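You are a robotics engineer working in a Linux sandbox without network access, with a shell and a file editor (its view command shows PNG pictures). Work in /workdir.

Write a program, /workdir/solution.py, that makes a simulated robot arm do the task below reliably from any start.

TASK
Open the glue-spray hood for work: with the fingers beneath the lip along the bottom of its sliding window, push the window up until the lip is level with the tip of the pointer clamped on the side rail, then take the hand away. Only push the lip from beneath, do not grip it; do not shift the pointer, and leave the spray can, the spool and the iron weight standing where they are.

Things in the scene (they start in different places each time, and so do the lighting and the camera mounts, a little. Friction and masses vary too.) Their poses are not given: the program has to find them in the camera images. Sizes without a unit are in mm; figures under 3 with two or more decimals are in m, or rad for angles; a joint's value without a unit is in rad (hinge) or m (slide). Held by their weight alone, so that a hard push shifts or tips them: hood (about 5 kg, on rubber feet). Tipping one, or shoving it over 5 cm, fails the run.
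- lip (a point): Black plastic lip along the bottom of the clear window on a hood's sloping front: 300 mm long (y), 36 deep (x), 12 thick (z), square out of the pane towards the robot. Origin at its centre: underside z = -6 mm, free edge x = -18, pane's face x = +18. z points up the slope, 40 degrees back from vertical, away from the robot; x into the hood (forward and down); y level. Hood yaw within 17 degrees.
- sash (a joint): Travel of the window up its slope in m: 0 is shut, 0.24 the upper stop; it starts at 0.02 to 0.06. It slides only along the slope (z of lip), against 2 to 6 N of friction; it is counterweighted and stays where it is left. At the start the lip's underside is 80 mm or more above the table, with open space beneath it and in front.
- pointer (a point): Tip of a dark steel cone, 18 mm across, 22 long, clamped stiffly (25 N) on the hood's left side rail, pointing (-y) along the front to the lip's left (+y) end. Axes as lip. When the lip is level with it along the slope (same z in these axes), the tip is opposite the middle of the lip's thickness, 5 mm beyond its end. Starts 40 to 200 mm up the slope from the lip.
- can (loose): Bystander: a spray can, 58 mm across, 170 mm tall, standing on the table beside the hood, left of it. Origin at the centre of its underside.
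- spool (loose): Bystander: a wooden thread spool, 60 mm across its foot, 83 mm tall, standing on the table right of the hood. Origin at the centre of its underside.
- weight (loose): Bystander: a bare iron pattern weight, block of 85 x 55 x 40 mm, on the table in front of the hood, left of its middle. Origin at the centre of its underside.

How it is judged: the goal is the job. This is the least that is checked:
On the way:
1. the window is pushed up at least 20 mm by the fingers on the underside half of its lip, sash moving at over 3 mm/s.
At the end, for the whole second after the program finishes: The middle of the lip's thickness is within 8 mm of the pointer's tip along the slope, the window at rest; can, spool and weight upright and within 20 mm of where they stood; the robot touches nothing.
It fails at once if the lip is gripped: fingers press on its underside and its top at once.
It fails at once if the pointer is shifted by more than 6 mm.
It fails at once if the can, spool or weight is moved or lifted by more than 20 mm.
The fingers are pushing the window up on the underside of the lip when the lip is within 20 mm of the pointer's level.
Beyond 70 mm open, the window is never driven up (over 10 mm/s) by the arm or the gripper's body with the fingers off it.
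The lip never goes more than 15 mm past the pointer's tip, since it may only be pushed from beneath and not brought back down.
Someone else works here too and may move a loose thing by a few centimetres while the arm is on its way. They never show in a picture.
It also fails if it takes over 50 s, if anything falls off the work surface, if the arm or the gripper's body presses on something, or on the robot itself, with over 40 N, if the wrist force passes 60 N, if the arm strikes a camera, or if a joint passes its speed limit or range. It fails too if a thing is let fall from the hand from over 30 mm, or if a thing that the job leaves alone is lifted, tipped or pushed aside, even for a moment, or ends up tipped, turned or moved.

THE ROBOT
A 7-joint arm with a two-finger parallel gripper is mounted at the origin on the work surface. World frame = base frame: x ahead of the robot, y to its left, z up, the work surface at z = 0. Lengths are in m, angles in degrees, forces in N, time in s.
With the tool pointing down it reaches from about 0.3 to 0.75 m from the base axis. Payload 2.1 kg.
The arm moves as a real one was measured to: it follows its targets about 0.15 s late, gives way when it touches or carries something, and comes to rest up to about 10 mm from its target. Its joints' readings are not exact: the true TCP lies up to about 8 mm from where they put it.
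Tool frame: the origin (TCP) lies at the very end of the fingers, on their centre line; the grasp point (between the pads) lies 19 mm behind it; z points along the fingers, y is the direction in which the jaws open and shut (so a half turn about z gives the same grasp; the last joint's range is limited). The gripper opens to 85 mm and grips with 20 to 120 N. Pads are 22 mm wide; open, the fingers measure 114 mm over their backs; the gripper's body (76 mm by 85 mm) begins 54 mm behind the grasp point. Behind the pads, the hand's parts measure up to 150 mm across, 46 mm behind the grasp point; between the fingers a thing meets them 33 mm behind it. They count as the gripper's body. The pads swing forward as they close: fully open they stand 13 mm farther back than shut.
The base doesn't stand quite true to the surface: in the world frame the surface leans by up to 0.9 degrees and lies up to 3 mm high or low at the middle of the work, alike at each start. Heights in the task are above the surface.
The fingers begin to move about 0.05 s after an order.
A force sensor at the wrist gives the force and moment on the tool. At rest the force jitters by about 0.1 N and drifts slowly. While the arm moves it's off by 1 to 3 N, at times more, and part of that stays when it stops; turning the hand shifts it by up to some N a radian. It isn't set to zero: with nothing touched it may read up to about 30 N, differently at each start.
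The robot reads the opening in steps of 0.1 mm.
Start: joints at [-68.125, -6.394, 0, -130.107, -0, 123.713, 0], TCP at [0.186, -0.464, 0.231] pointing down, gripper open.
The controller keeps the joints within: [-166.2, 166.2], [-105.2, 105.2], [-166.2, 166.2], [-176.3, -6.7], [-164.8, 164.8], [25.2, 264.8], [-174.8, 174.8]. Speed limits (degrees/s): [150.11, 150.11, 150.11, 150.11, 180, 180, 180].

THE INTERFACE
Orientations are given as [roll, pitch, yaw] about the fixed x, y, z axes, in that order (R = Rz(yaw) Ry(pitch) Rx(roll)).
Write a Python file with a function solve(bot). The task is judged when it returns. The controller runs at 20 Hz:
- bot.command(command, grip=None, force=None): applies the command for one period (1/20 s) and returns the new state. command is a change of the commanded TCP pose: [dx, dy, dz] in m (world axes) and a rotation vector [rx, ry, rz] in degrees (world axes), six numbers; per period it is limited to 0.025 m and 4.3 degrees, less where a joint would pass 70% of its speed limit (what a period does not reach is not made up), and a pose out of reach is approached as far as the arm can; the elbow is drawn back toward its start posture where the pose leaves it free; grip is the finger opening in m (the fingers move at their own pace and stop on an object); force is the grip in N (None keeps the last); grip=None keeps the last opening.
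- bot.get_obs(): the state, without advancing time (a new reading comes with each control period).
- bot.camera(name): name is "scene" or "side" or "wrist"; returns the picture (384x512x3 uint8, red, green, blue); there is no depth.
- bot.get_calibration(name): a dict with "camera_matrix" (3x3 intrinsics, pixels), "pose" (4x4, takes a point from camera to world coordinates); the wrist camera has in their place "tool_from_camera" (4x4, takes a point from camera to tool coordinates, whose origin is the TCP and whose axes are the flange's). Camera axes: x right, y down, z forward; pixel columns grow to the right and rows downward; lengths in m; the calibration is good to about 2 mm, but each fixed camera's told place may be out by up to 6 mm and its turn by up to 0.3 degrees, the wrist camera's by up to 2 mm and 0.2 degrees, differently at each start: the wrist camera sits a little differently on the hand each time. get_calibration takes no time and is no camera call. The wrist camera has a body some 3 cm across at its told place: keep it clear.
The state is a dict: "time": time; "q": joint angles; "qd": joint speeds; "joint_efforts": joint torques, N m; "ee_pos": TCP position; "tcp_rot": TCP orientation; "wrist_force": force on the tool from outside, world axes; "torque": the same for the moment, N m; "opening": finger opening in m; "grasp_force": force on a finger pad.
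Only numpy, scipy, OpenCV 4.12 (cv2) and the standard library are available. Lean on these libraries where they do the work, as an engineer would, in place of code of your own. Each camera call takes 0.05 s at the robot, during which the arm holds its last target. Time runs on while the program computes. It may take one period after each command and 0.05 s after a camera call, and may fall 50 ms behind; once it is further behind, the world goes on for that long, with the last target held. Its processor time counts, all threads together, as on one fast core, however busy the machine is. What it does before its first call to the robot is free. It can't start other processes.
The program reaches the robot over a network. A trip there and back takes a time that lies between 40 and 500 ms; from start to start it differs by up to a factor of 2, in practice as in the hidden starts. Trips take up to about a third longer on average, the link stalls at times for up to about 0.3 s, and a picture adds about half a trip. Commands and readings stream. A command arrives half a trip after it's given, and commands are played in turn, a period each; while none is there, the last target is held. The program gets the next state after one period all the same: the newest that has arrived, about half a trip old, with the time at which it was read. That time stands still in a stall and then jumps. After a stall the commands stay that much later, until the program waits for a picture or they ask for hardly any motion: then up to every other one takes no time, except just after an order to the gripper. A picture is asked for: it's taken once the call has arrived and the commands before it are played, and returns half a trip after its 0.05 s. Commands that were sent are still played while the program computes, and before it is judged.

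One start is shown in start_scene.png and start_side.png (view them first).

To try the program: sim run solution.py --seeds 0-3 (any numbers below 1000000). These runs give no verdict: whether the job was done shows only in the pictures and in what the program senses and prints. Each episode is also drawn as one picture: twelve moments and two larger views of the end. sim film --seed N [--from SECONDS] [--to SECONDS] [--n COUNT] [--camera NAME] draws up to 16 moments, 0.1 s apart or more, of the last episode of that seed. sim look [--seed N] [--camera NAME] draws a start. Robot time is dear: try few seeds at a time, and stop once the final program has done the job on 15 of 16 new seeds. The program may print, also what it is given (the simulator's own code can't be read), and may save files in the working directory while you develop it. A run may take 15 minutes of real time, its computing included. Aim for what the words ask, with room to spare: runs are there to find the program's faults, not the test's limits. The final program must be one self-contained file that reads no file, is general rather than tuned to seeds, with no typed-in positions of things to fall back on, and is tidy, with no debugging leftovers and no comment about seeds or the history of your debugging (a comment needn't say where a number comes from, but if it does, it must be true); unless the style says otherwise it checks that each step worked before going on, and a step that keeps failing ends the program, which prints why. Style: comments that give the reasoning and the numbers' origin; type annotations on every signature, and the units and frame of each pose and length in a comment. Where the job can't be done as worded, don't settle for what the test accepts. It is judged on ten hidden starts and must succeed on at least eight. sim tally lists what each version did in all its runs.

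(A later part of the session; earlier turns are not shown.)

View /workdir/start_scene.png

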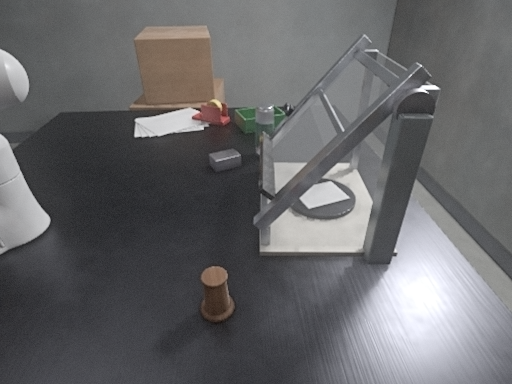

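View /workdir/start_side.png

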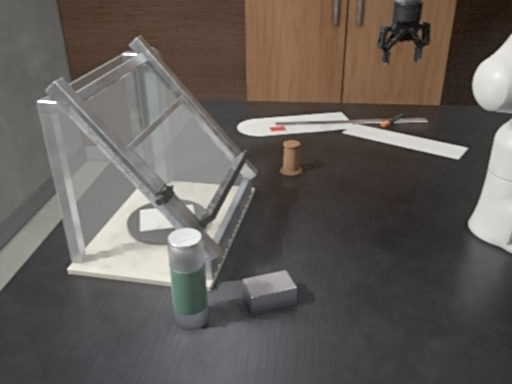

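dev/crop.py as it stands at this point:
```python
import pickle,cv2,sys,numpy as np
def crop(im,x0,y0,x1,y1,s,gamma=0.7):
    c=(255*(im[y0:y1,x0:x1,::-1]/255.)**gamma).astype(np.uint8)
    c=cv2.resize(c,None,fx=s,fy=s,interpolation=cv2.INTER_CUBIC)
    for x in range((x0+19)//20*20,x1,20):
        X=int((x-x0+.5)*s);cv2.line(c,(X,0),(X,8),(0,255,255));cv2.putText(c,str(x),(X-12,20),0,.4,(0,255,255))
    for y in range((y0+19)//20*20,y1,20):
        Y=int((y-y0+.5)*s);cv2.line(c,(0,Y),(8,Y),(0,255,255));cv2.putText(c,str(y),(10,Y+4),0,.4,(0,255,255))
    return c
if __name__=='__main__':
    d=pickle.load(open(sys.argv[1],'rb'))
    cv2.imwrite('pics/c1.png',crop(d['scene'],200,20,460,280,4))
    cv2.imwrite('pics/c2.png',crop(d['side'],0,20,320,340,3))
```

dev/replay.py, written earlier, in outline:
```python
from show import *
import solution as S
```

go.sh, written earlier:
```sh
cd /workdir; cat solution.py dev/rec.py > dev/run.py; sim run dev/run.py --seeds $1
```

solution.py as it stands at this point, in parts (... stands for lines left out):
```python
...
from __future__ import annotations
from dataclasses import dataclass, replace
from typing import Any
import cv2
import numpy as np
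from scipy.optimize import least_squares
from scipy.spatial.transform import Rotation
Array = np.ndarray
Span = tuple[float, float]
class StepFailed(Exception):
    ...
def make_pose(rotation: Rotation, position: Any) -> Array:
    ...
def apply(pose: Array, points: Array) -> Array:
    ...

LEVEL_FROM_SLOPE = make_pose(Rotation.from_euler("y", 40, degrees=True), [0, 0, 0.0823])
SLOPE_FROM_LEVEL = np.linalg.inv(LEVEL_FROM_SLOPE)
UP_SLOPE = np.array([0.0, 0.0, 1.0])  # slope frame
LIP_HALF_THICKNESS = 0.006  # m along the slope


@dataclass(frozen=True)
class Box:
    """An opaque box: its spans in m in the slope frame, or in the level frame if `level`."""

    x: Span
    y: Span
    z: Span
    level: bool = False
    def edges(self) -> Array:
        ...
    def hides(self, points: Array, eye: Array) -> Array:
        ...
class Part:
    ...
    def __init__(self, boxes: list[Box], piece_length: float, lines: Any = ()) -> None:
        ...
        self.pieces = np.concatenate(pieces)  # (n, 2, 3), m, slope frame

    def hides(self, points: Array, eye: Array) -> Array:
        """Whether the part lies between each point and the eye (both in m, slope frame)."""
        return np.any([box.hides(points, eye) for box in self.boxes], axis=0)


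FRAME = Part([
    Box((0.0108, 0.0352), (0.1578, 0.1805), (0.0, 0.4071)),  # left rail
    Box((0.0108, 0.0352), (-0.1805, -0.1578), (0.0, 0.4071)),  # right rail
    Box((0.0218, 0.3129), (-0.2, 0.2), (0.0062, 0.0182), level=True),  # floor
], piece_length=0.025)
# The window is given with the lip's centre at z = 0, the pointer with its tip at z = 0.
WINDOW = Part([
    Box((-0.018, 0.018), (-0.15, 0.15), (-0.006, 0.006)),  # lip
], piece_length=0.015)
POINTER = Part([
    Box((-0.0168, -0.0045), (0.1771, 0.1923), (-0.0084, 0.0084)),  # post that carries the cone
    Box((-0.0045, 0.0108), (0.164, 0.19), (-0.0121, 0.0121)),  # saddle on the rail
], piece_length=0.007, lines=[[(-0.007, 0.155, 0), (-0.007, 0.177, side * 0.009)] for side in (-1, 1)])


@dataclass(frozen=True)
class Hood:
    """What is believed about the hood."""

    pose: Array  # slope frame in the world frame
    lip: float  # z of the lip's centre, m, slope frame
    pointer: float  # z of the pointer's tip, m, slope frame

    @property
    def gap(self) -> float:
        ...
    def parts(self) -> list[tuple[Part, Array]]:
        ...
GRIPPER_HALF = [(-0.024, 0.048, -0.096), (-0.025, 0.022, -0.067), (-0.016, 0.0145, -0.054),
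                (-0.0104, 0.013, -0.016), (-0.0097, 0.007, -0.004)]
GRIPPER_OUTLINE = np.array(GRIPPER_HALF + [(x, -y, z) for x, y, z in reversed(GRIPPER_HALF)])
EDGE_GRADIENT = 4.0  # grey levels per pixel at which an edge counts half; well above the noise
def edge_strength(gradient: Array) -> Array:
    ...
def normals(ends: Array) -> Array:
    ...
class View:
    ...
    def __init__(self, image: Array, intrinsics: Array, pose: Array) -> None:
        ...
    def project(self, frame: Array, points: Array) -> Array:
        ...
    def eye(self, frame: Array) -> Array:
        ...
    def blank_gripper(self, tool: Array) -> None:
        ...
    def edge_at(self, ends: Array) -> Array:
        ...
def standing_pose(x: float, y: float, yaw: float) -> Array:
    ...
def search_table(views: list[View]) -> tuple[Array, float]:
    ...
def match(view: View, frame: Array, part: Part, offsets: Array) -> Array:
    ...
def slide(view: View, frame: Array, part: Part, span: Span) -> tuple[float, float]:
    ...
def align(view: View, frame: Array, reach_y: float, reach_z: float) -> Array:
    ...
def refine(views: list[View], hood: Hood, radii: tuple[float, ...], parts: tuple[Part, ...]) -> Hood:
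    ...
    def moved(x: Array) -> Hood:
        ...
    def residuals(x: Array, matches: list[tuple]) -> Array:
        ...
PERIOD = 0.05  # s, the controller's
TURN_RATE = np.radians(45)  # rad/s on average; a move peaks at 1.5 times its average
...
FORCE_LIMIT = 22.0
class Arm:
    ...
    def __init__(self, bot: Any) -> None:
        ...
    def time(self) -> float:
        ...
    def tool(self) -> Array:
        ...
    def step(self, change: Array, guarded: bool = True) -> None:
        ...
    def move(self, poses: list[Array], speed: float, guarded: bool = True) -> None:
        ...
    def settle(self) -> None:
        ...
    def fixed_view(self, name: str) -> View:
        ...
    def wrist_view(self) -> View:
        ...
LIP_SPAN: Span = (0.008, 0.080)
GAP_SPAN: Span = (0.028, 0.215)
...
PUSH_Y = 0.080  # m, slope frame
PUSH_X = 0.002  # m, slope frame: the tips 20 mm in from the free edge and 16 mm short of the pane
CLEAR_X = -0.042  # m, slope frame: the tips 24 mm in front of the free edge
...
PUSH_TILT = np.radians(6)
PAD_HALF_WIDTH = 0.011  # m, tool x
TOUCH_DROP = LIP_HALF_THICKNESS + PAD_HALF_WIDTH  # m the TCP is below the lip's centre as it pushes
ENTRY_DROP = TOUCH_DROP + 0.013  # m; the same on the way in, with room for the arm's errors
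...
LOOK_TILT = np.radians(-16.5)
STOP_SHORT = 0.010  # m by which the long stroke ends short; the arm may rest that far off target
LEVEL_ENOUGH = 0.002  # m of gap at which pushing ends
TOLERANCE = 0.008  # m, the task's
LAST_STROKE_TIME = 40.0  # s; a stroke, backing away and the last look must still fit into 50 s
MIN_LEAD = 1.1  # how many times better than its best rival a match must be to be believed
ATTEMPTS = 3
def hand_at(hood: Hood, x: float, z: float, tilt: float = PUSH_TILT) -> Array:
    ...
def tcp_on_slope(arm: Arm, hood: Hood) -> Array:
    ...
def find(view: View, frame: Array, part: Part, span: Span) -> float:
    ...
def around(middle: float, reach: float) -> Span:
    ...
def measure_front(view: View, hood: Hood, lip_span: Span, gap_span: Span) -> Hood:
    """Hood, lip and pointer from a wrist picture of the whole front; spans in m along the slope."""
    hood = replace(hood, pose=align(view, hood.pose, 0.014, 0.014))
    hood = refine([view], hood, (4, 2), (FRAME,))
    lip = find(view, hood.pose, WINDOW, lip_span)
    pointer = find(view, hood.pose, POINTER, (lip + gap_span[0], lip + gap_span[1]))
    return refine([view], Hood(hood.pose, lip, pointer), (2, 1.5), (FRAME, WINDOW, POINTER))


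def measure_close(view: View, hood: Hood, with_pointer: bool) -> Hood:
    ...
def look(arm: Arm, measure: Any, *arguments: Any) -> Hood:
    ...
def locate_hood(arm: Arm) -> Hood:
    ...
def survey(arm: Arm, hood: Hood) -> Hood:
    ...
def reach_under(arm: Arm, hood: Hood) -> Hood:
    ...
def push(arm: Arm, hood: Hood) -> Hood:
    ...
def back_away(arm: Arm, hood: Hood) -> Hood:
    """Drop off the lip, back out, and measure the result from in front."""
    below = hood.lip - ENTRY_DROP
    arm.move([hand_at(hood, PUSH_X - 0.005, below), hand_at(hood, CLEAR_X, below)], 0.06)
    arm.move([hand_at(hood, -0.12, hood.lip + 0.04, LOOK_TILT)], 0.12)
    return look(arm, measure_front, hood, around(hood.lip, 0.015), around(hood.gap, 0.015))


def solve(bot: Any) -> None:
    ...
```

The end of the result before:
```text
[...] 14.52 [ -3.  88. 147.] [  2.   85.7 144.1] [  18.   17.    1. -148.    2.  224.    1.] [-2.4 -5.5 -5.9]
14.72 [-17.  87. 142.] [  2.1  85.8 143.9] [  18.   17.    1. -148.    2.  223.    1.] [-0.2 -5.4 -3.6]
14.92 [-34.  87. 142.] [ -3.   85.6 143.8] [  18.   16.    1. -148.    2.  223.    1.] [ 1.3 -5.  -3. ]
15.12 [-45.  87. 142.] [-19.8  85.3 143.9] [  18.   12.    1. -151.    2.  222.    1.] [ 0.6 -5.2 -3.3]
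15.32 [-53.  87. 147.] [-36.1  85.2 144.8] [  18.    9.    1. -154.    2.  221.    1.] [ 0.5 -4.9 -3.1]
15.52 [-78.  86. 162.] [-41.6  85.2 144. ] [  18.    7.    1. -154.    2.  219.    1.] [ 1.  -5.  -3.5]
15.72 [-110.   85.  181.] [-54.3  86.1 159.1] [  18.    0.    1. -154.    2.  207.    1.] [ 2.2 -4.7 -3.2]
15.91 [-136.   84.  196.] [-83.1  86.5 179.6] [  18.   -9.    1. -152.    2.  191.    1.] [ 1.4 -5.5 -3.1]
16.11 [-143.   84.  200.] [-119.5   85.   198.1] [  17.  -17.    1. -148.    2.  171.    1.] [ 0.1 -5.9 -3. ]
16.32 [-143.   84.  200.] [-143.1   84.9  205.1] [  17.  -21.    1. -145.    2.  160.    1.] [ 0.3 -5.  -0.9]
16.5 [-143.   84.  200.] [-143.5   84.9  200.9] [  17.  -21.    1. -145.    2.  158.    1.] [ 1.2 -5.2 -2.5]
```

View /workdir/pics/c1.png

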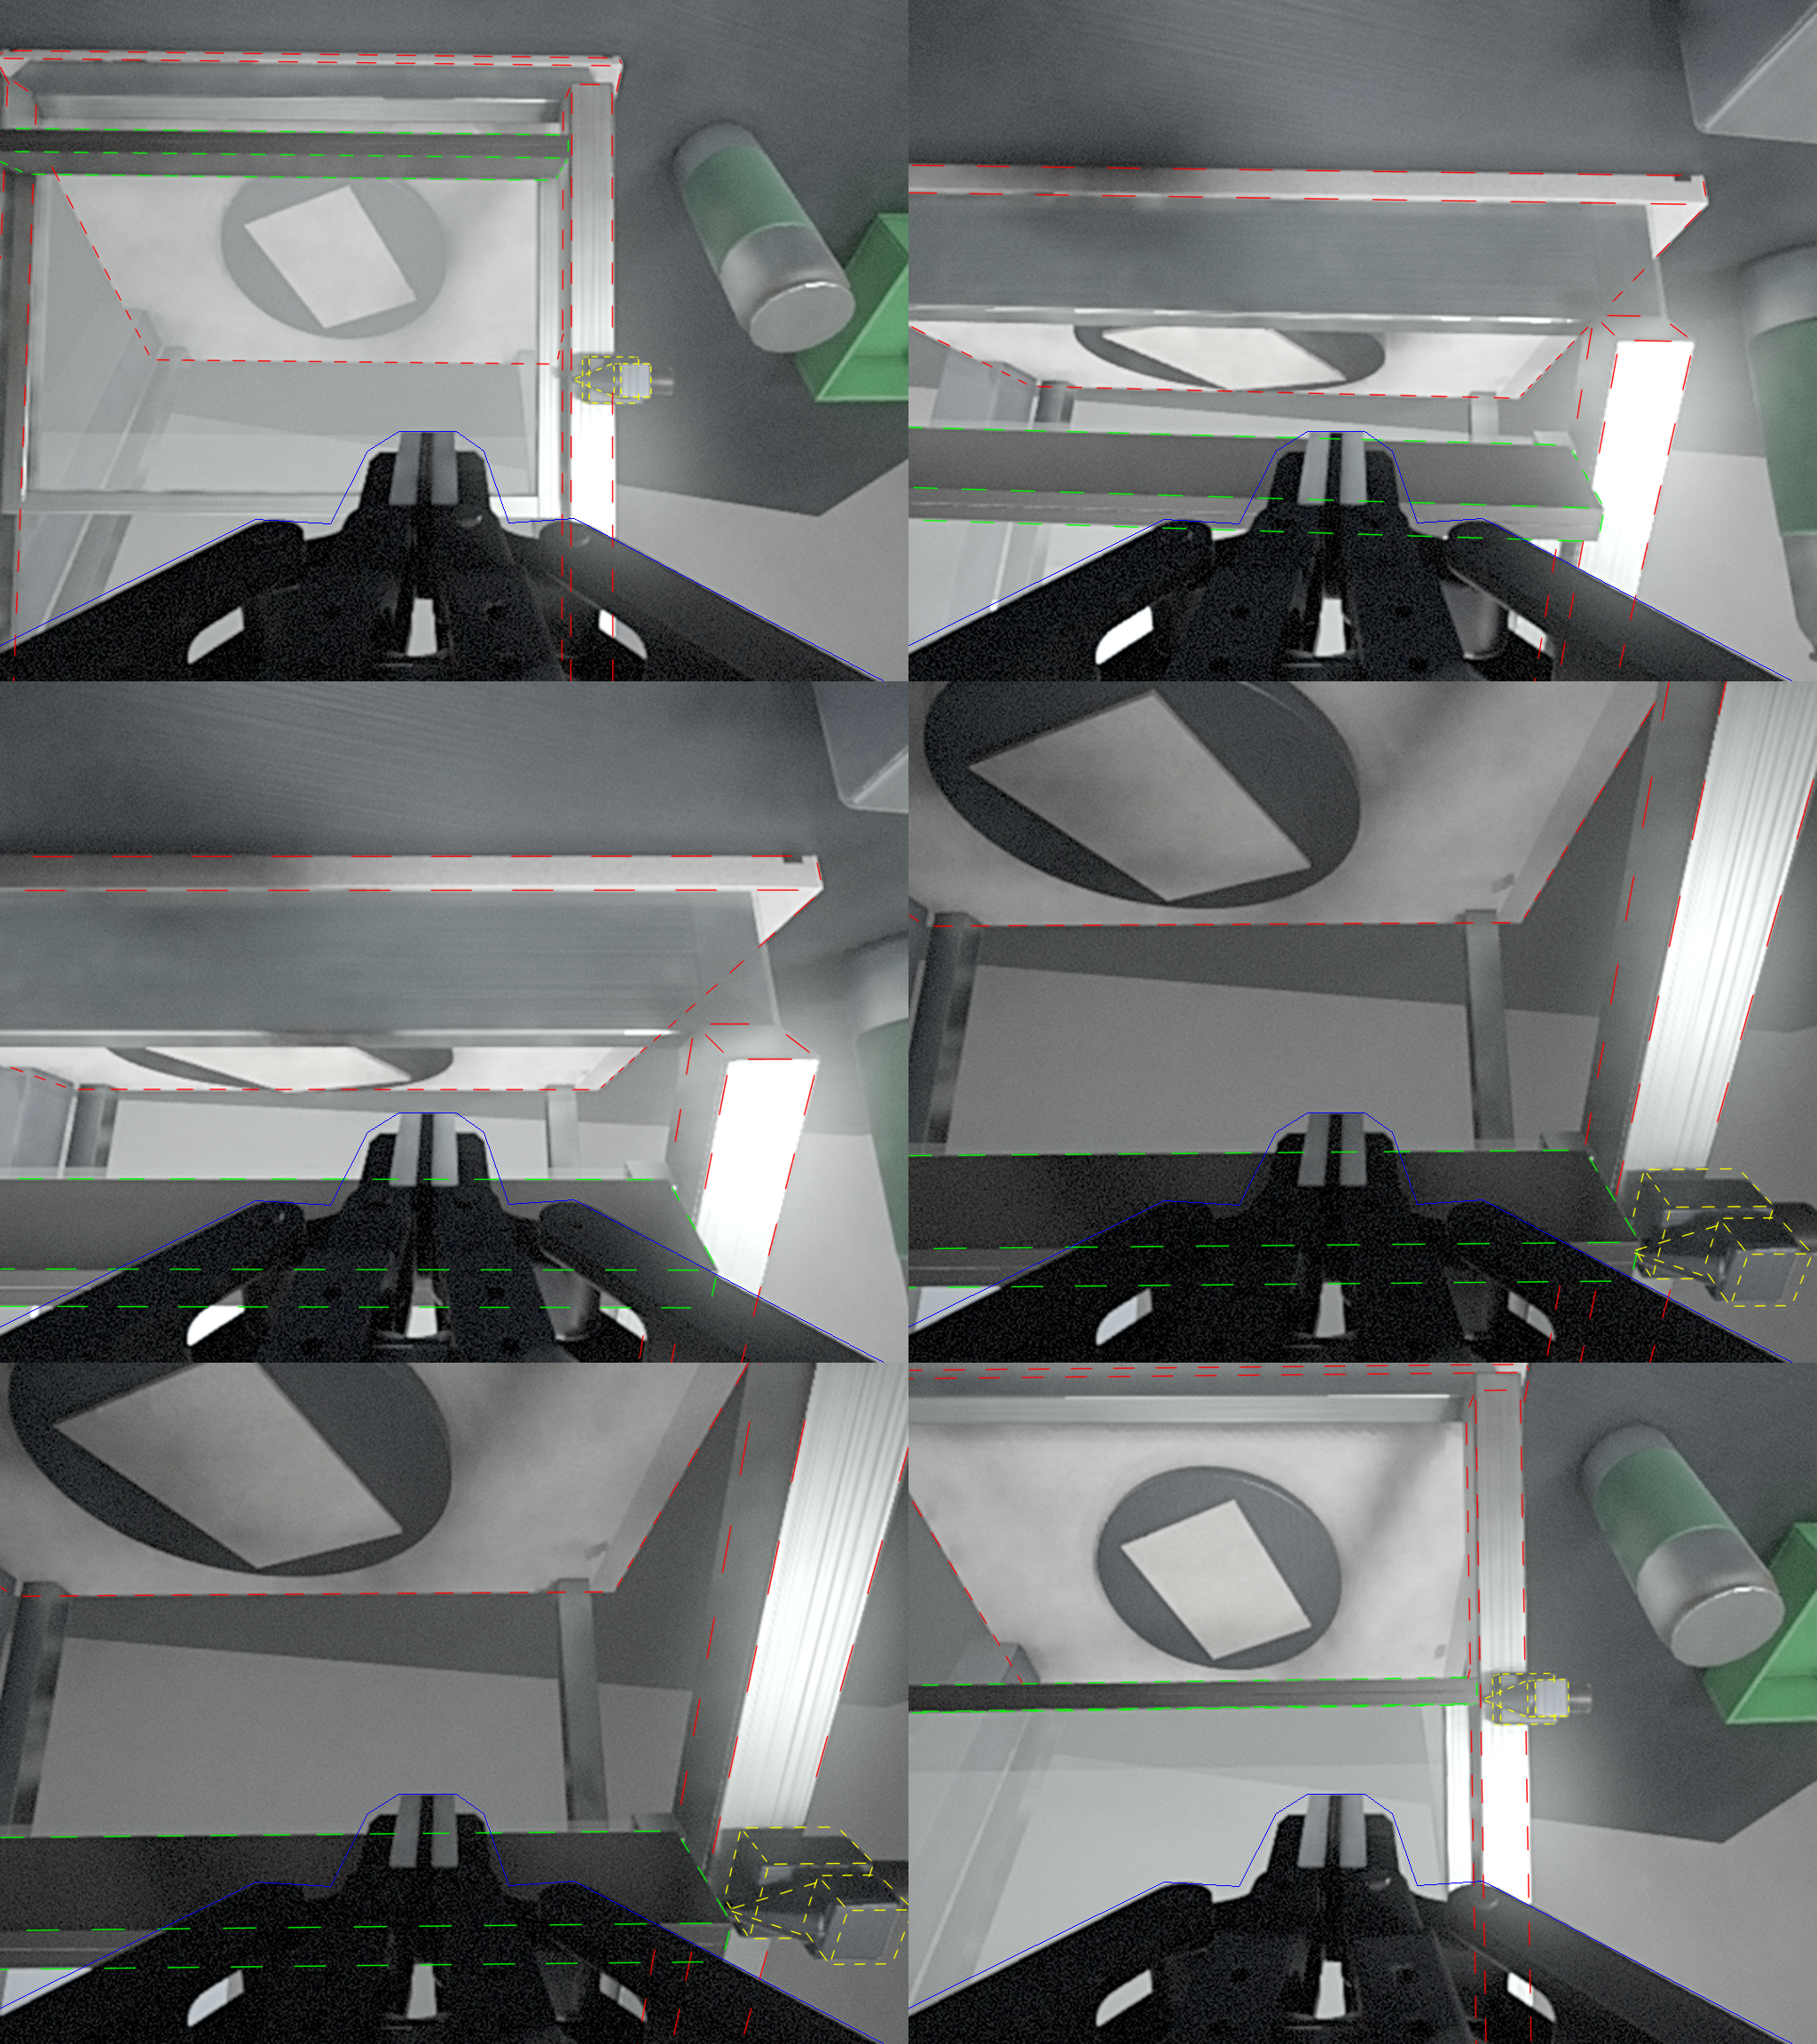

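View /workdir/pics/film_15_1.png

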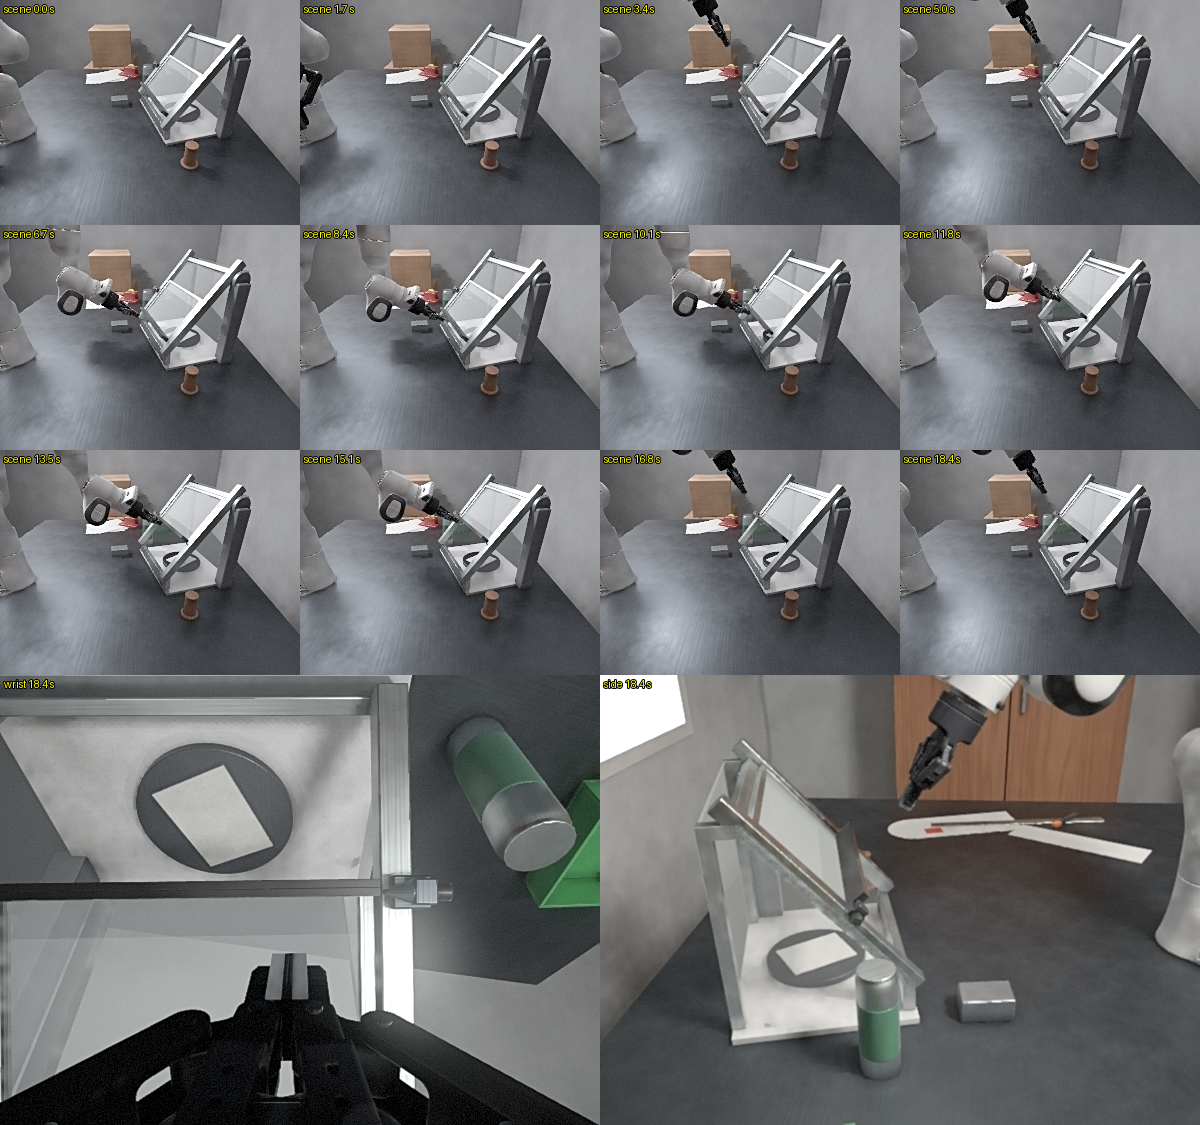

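```bash
cd /workdir; python3 -c "
import sys;sys.path.insert(0,'dev')
from crop import *
log,p=pickle.load(open('rec/0.42907.pkl','rb'))
print([x[0] for x in p])
d=pickle.load(open('data/g1.pkl','rb'))
a=[crop(p[6][1],392,240,512,360,7,.5),crop(p[5][1],392,255,512,375,7,.5),crop(p[7][1],310,158,394,242,10,.8),crop(p[8][1],190,176,250,236,14,.6)]
cv2.imwrite('pics/c1.png',np.vstack([np.hstack(a[:2]),np.hstack(a[2:])]))
"
```

View /workdir/pics/c1.png

```text
['scene', 'side', 'wrist', 'wrist', 'wrist', 'wrist', 'wrist', 'wrist', 'side']
```

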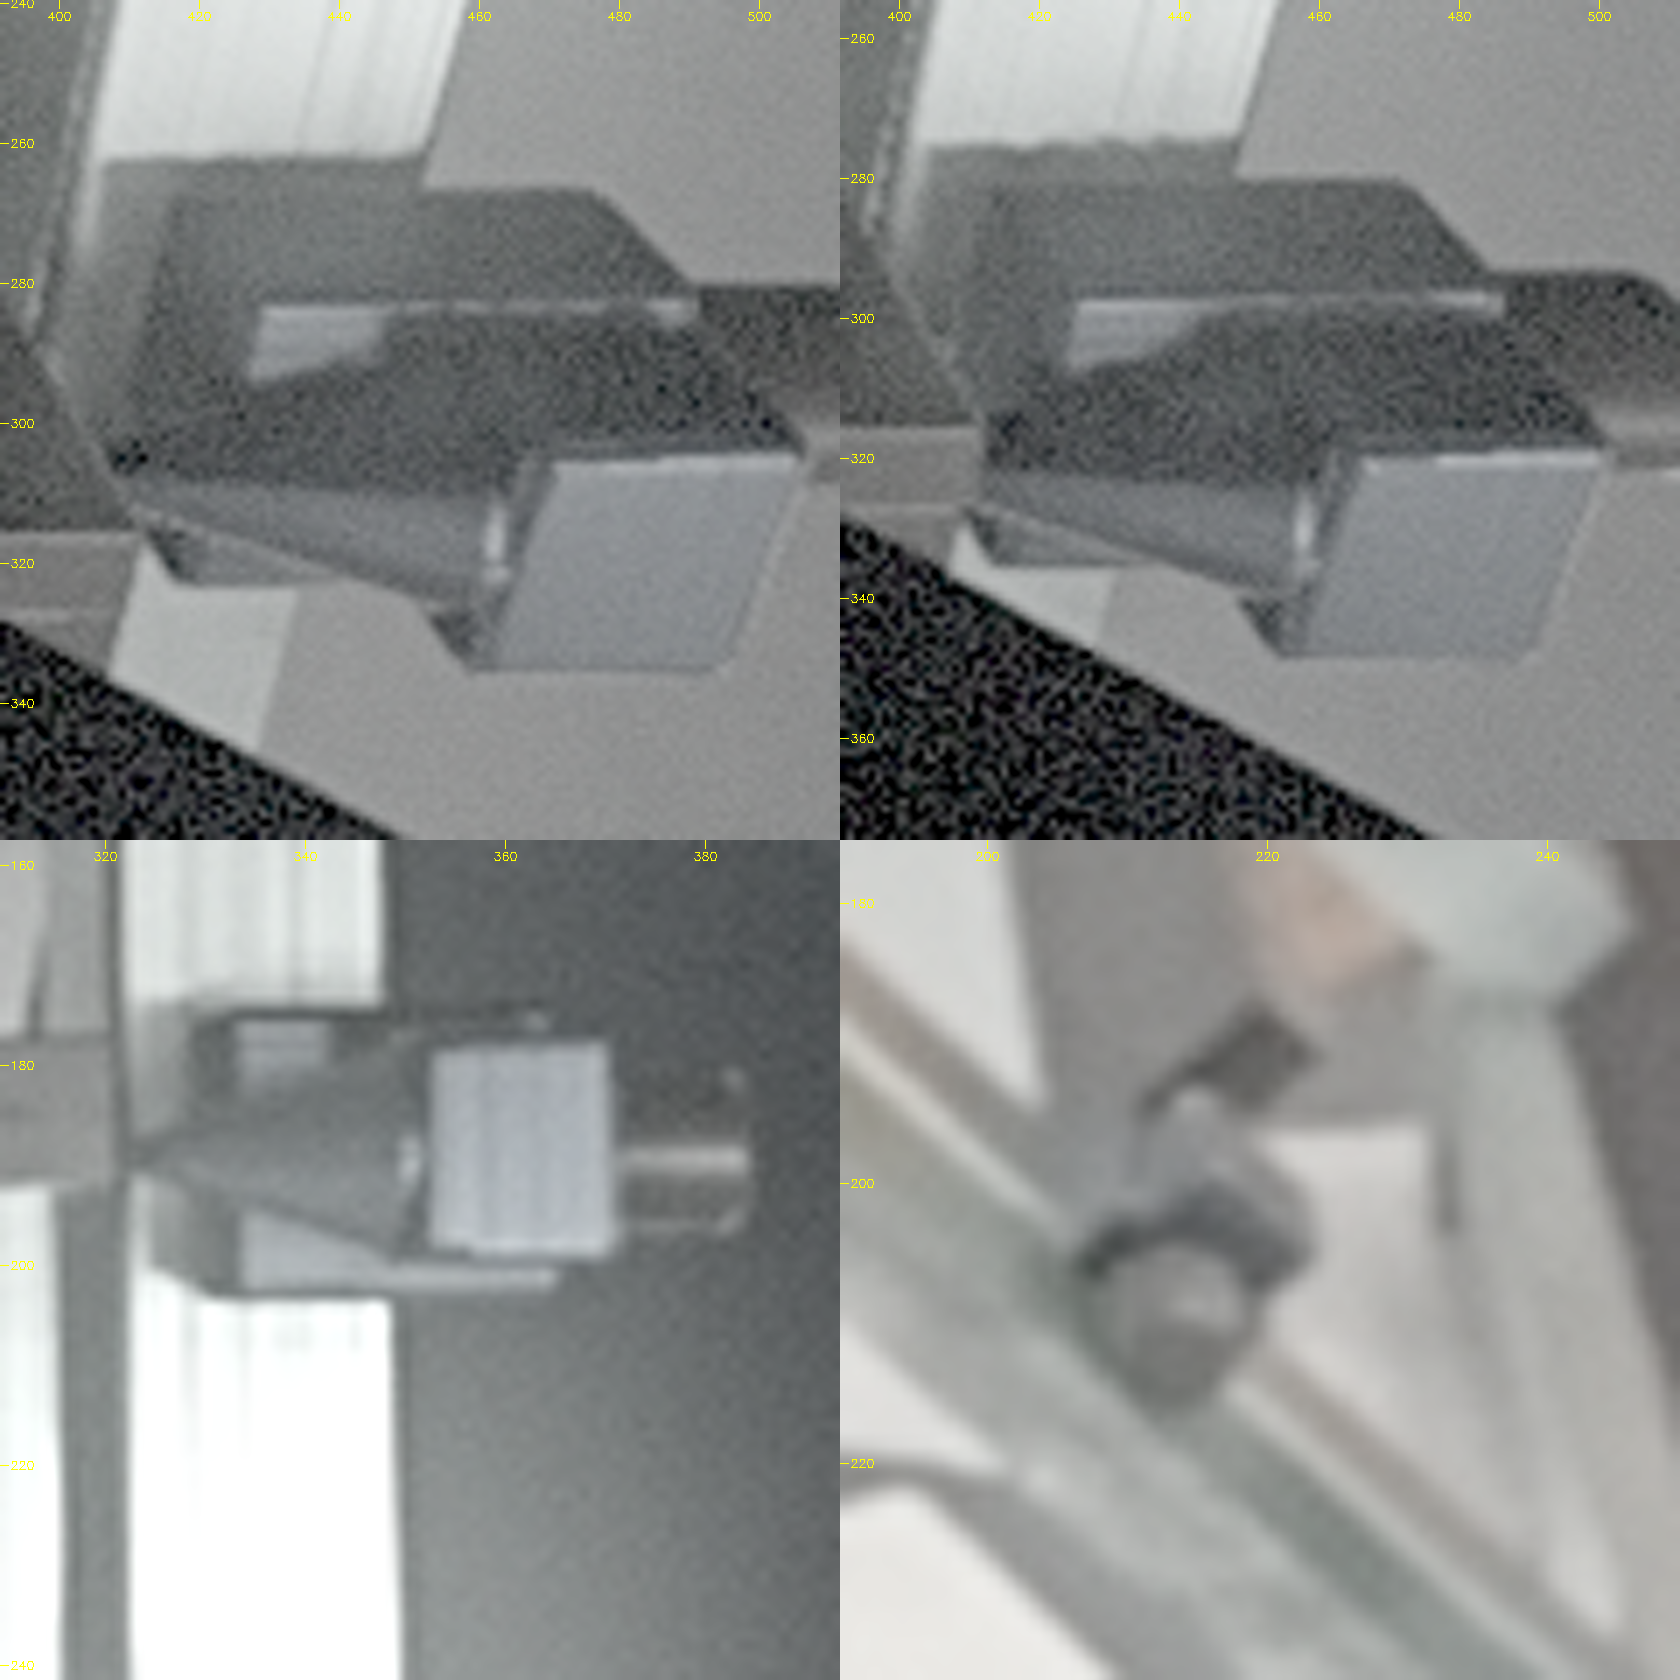

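```bash
cd /workdir; cat > dev/t5.py <<'E'
from replay import *
out,h0,log,pics,V=replay('0.42907')
def ray(i,uv,h=None):
    k,im,v,hh=out[i];h=h or hh;T=np.linalg.inv(h.pose)@v.pose;return T[:3,3],T[:3,:3]@np.linalg.solve(v.intrinsics,[*uv,1])
def D(X,Y): return ((X*1.1271%1024)/2-.5,(Y*1.1271%768)/2-.5)
def line(obs):
    A=[];b=[]
    for i,uv in obs:
        o,r=ray(i,D(*uv));n=np.array([r[2],-r[0]]);n/=np.linalg.norm(n);A.append(n);b.append(n@o[[0,2]])
    p=np.linalg.lstsq(np.array(A),b)[0];return p.round(4),apply(LEVEL_FROM_SLOPE,np.array([p[0],0,p[1]])).round(4),(A@p-b).round(4)
print('bot',line([(0,(300,64)),(1,(1300,200)),(2,(400,891))]))
print('topf',line([(0,(300,100)),(1,(1300,311)),(2,(400,1032))]))
print('topb',line([(0,(300,122)),(1,(1300,326)),(2,(400,1047))]))
for uv in [(300,492),(300,515),(250,494),(250,514)]:
    o,r=ray(0,D(*uv));print((o+r*(.0168-o[0])/r[0]-[0,0,out[0][3].lip]).round(4))
# pointer
out[5]=(*out[5][:3],None)
v=out[5][2];h=out[0][3];h=Hood(h.pose,.163,.167);h=replace(h,pose=align(v,h.pose,.008,0));h=refine([v],h,(4,3,2),(FRAME,));l=find(v,h.pose,WINDOW,(.15,.175));h=refine([v],replace(h,lip=l),(2,),(FRAME,WINDOW));print(h)
out[5]=(*out[5][:3],h)
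for i in (3,4):
    v=out[i][2];out[i]=(*out[i][:3],refine([v],out[i][3],(3,2),(FRAME,WINDOW)));print(out[i][3].lip)
f={4:lambda X,Y:(392+X/7-.5,240+Y/7-.5),3:lambda X,Y:(392+(X-840)/7-.5,255+Y/7-.5),5:lambda X,Y:(310+X/10-.5,158+(Y-840)/10-.5)}
P=dict(sb=.008,sf=-.004,sy0=.164,sy1=.19,sz=.012,px=-.017,py0=.177,py1=.192,pz=.0084,tx=-.007,g=.004,ky=.208,kx=0,kr=.007)
def res(x):
    g=type('o',(),dict(zip(P,x)));c=x[len(P):].reshape(3,3);r=[]
    for pt,ob in [((g.sb,g.sy0,-g.sz),{4:(178,192)}),((g.sb,g.sy1,-g.sz),{4:(597,190),3:(1415,181)}),
      ((g.sf,g.sy0,-g.sz),{4:(262,305),3:(1078,298),5:(236,1020)}),((g.sf,g.sy1,-g.sz),{4:(697,300),3:(1505,293),5:(552,1012)}),
      ((g.sf,g.sy0,g.sz),{4:(180,585),3:(995,565),5:(240,1293)}),((g.sf,g.sy1,g.sz),{5:(558,1290)}),
      ((g.px,g.py0,-g.pz),{4:(555,460),3:(1365,458),5:(432,1043)}),((g.px,g.py1,-g.pz),{4:(805,450),3:(1610,448),5:(612,1040)}),
      ((g.px,g.py0,g.pz),{4:(475,670),3:(1285,657),5:(432,1257)}),((g.px,g.py1,g.pz),{4:(722,672),3:(1530,657),5:(612,1260)}),
      ((g.tx,.155,0),{4:(108,492),5:(122,1160)}),((g.kx,g.ky,-g.kr),{5:(748,1068)}),((g.kx,g.ky,g.kr),{5:(748,1232)}),
      ((-.018,.15,-.006,0),{4:(143,532),3:(982,427),5:(115,1033)}),((-.018,.15,.006,0),{5:(115,1188)})]:
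        for i,uv in ob.items():
            k,im,v,h=out[i];z=h.lip+(0 if len(pt)==4 else g.g+(.0079 if i==3 else 0))
            r+=list(v.project(h.pose,np.array(pt[:3])+[0,0,z]+c[i-3])-f[i](*uv))
    return np.r_[r,c.ravel()/.002,(x[:len(P)]-list(P.values()))/.02]
s=least_squares(res,np.r_[list(P.values()),np.zeros(9)],x_scale=.001)
print(dict(zip(P,s.x.round(4).tolist())),s.x[len(P):].round(4));print(s.fun[:-23].round(1))
E
python3 dev/t5.py | grep -v lead
```

```text
bot (array([ 0.0594, -0.0345]), array([0.0233, 0.    , 0.0177]), array([-0.    ,  0.0001, -0.0001]))
topf (array([0.033 , 0.0008]), array([0.0258, 0.    , 0.0617]), array([ 0.0001, -0.0008,  0.0008]))
topb (array([0.043, 0.01 ]), array([0.0393, 0.    , 0.0623]), array([ 0.0001, -0.0009,  0.0008]))
[0.0168 0.0087 0.1829]
[0.0168 0.009  0.1956]
[ 0.0168 -0.0189  0.1843]
[ 0.0168 -0.0187  0.1953]
Hood(pose=array([[ 0.74656667, -0.25410539,  0.61487288,  0.53915573],
       [ 0.20137068,  0.96714378,  0.15518623,  0.08562187],
       [-0.63410413,  0.0079605 ,  0.77320669,  0.08479399],
       [ 0.        ,  0.        ,  0.        ,  1.        ]]), lip=np.float64(0.16179491069676108), pointer=np.float64(0.167))
0.15567560189633464
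0.1637041943493497
{'sb': 0.0107, 'sf': -0.0005, 'sy0': 0.1645, 'sy1': 0.1931, 'sz': 0.012, 'px': -0.0114, 'py0': 0.1779, 'py1': 0.1934, 'pz': 0.0089, 'tx': -0.0046, 'g': 0.0034, 'ky': 0.2096, 'kx': 0.0001, 'kr': 0.0071} [-0.0002  0.     -0.0003  0.      0.0001 -0.0001  0.0002 -0.0001  0.0001]
[ 0.2  0.7 -0.3  0.4 -1.2  0.2 -0.7 -0.5 -0.7 -0.4 -0.5 -0.3  0.4 -0.4
  0.4 -0.3  0.8  0.1  0.7 -0.   1.2  0.4 -0.5  0.2  0.5  0.1 -0.5 -0.6
 -0.7 -0.9 -0.6  0.2  0.   0.4 -0.1  0.2 -0.1  0.3  0.8  0.4  1.   0.5
 -0.3  0.1  0.1 -0.3 -0.1  0.2  0.2 -0.5 -0.6  0.1  1.3 -0.3 -0.1 -0.
  0.1 -0.1  0.  -0.1  0.2  0.1 -0.4  0.5 -0.2 -0.2]
```

```bash
cd /workdir; python3 - <<'E'
s=open('solution.py').read()
a=s.index('FRAME = Part(');b=s.index('@dataclass(frozen=True)\nclass Hood')
s=s[:a]+'''FRAME = Part([
    Box((0.0108, 0.0352), (0.1578, 0.1805), (0.0, 0.4071)),  # left rail
    Box((0.0108, 0.0352), (-0.1805, -0.1578), (0.0, 0.4071)),  # right rail
    Box((0.0218, 0.3129), (-0.2, 0.2), (0.0062, 0.0182), level=True),  # floor
    Box((0.0245, 0.0393), (-0.178, 0.178), (0.0182, 0.062), level=True),  # sill
], piece_length=0.025)
# The window is given with the lip's centre at z = 0, the pointer with its tip at z = 0.
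WINDOW = Part([
    Box((-0.018, 0.018), (-0.15, 0.15), (-0.006, 0.006)),  # lip
    Box((0.0168, 0.024), (-0.1545, 0.1545), (0.1835, 0.1955)),  # top bar
], piece_length=0.015)
CONE_SIDES = [[(-0.004, 0.155, 0), (-0.004, 0.177, z)] for z in (-0.009, 0.009)]
POINTER = Part([
    Box((-0.0114, -0.0005), (0.1779, 0.1934), (-0.009, 0.009)),  # post that carries the cone
    Box((-0.0005, 0.0107), (0.1645, 0.1931), (-0.012, 0.012)),  # saddle on the rail
], piece_length=0.007, lines=CONE_SIDES)


'''+s[b:]
s=s.replace('''    below = hood.lip - ENTRY_DROP
    arm.move([hand_at(hood, PUSH_X - 0.005, below), hand_at(hood, CLEAR_X, below)], 0.06)
    arm.move([hand_at(hood, -0.12, hood.lip + 0.04, LOOK_TILT)], 0.12)
''','''    below = hood.lip - TOUCH_DROP - 0.030
    arm.move([hand_at(hood, PUSH_X, below), hand_at(hood, CLEAR_X - 0.01, below)], 0.06)
    arm.settle()
    arm.move([hand_at(hood, -0.13, hood.lip + 0.03, LOOK_TILT)], 0.12)
''')
s=s.replace("align(view, hood.pose, 0.014, 0.014)","align(view, hood.pose, 0.014, 0.014)")
open('solution.py','w').write(s)
E
python3 dev/replay.py 0.42907; sh dev/go.sh 2-5
```

```text
   lead lip 1.78 0.002
   lead ptr 1.59 -0.0025
   lead lip 2.15 -0.0005
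   lead lip 6.59 0.0
   lead lip 6.01 0.0005
   lead ptr 2.54 -0.001
   lead lip 6.9 0.001
   lead ptr 2.94 -0.001
   lead lip 3.12 -0.009
   lead ptr 3.16 0.0
A [0.5406 0.0853 0.0824] 0.0469 0.1191
B [0.5384 0.0902 0.0821] 0.0474 0.1191
B [0.5378 0.0889 0.082 ] 0.0472 0.1191
C [0.5385 0.0903 0.0818] 0.1554 0.0111
C [0.5387 0.0904 0.0818] 0.1633 0.0034
Z [0.5466 0.087  0.0892] 0.1536 0.0037
seed 2: ran (22.82 s, 0.62 s of it while the program computed)
  peaks (forces smoothed over 0.04 s; joint_speed as a share of its limit): {'wrist_N': 5.7, 'joint_speed': 0.69}
  printed:
       lead lip 1.6 0.013
       lead ptr 1.42 0.0245
    survey [ 0.525 -0.033  0.081] 0.0582 0.203 4.5583
       lead lip 3.16 -0.0055
       entry [-0.01163399  0.00186971  0.01903628]
       lead lip 3.7 -0.001
       entry [-0.00789504 -0.00471903 -0.00532357]
       lead lip 4.6 -0.0005
       entry [-0.0015701   0.00078285  0.00045554]
       lead lip 3.33 0.0015
       under [-0.00231981 -0.00218148  0.00176439]
       lead lip 2.73 0.01
       lead ptr 2.09 -0.006
       gap 0.0102 [ 0.008   0.0845 -0.0249] 15.725
       lead lip 1.5 0.008
       lead ptr 2.24 -0.009
       gap -0.0019 [ 0.0128  0.0868 -0.0214] 17.6167
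       lead lip 1.73 0.004
       lead ptr 1.64 0.001
    Done: the lip is -1.3 mm below the pointer.
    end 21.25
    rec 0.42517
seed 3: ran (20.85 s, 0.77 s of it while the program computed)
  peaks (forces smoothed over 0.04 s; joint_speed as a share of its limit): {'wrist_N': 6.29, 'joint_speed': 0.7}
  printed:
       lead lip 1.55 -0.005
       lead ptr 1.41 0.008
    survey [ 0.509 -0.054  0.081] 0.0386 0.167 4.5083
       lead lip 1.33 -0.0045
       entry [ 0.00415874 -0.00752561  0.00280426]
       lead lip 4.34 0.0
       under [ 0.00112024  0.00133777 -0.00131487]
       lead lip 3.44 0.0
       lead ptr 1.41 0.003
       gap 0.0198 [ 0.0045  0.0812 -0.0168] 12.9917
       lead lip 5.23 0.0
       lead ptr 2.02 0.0
       gap -0.0004 [ 0.0038  0.0809 -0.0173] 15.725
       lead lip 1.59 -0.001
       lead ptr 2.64 0.0
    Done: the lip is -0.6 mm below the pointer.
    end 19.2667
    rec 0.40915
seed 4: ran (13.12 s, 0.52 s of it while the program computed)
  peaks (forces smoothed over 0.04 s; joint_speed as a share of its limit): {'wrist_N': 1.05, 'joint_speed': 0.69}
  printed:
       lead lip 1.32 0.013
       lead ptr 1.42 -0.022
    survey [0.568 0.007 0.089] 0.0573 0.1563 4.925
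       lead lip 2.16 -0.007
       entry [-0.02907157  0.00493875  0.02442727]
       lead lip 3.93 0.0
       entry [-0.00929855 -0.00492706 -0.00936711]
       lead lip 4.18 0.0
       entry [-0.00534409 -0.003957    0.00545282]
       lead lip 3.15 0.0
    Stopped: the fingers cannot be lined up with the space beneath the lip.
    end 11.5667
    rec 0.44459
seed 5: ran (24.72 s, 0.63 s of it while the program computed)
  peaks (forces smoothed over 0.04 s; joint_speed as a share of its limit): {'wrist_N': 6.59, 'joint_speed': 0.68}
  printed:
       lead lip 1.56 -0.008
       lead ptr 1.12 0.0035
    survey [0.56  0.068 0.081] 0.0363 0.1611 5.375
       lead lip 2.64 -0.007
       entry [-0.01585963 -0.00034827  0.02169431]
       lead lip 2.11 0.0
       entry [-0.00527958 -0.00299855 -0.00292749]
       lead lip 2.75 0.0005
       under [-0.00442915 -0.00206146 -0.00192631]
       lead lip 3.93 0.0055
       lead ptr 1.25 -0.0075
       gap 0.0074 [ 0.0084  0.0835 -0.018 ] 15.8083
       lead lip 3.38 0.001
       lead ptr 2.18 0.0025
       gap 0.0026 [ 0.0119  0.0849 -0.0156] 17.6083
       lead lip 6.05 -0.0015
       lead ptr 1.84 0.001
       gap -0.0 [ 0.0168  0.0868 -0.0122] 19.2083
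       lead lip 1.41 0.006
       lead ptr 1.98 -0.0005
    Done: the lip is -0.4 mm below the pointer.
    end 23.0167
    rec 0.41205
seed 2 drawn, picture: /workdir/pics/film_19_2.png
seed 3 drawn, picture: /workdir/pics/film_19_3.png
seed 4 drawn, picture: /workdir/pics/film_19_4.png
seed 5 drawn, picture: /workdir/pics/film_19_5.png
4 run
```

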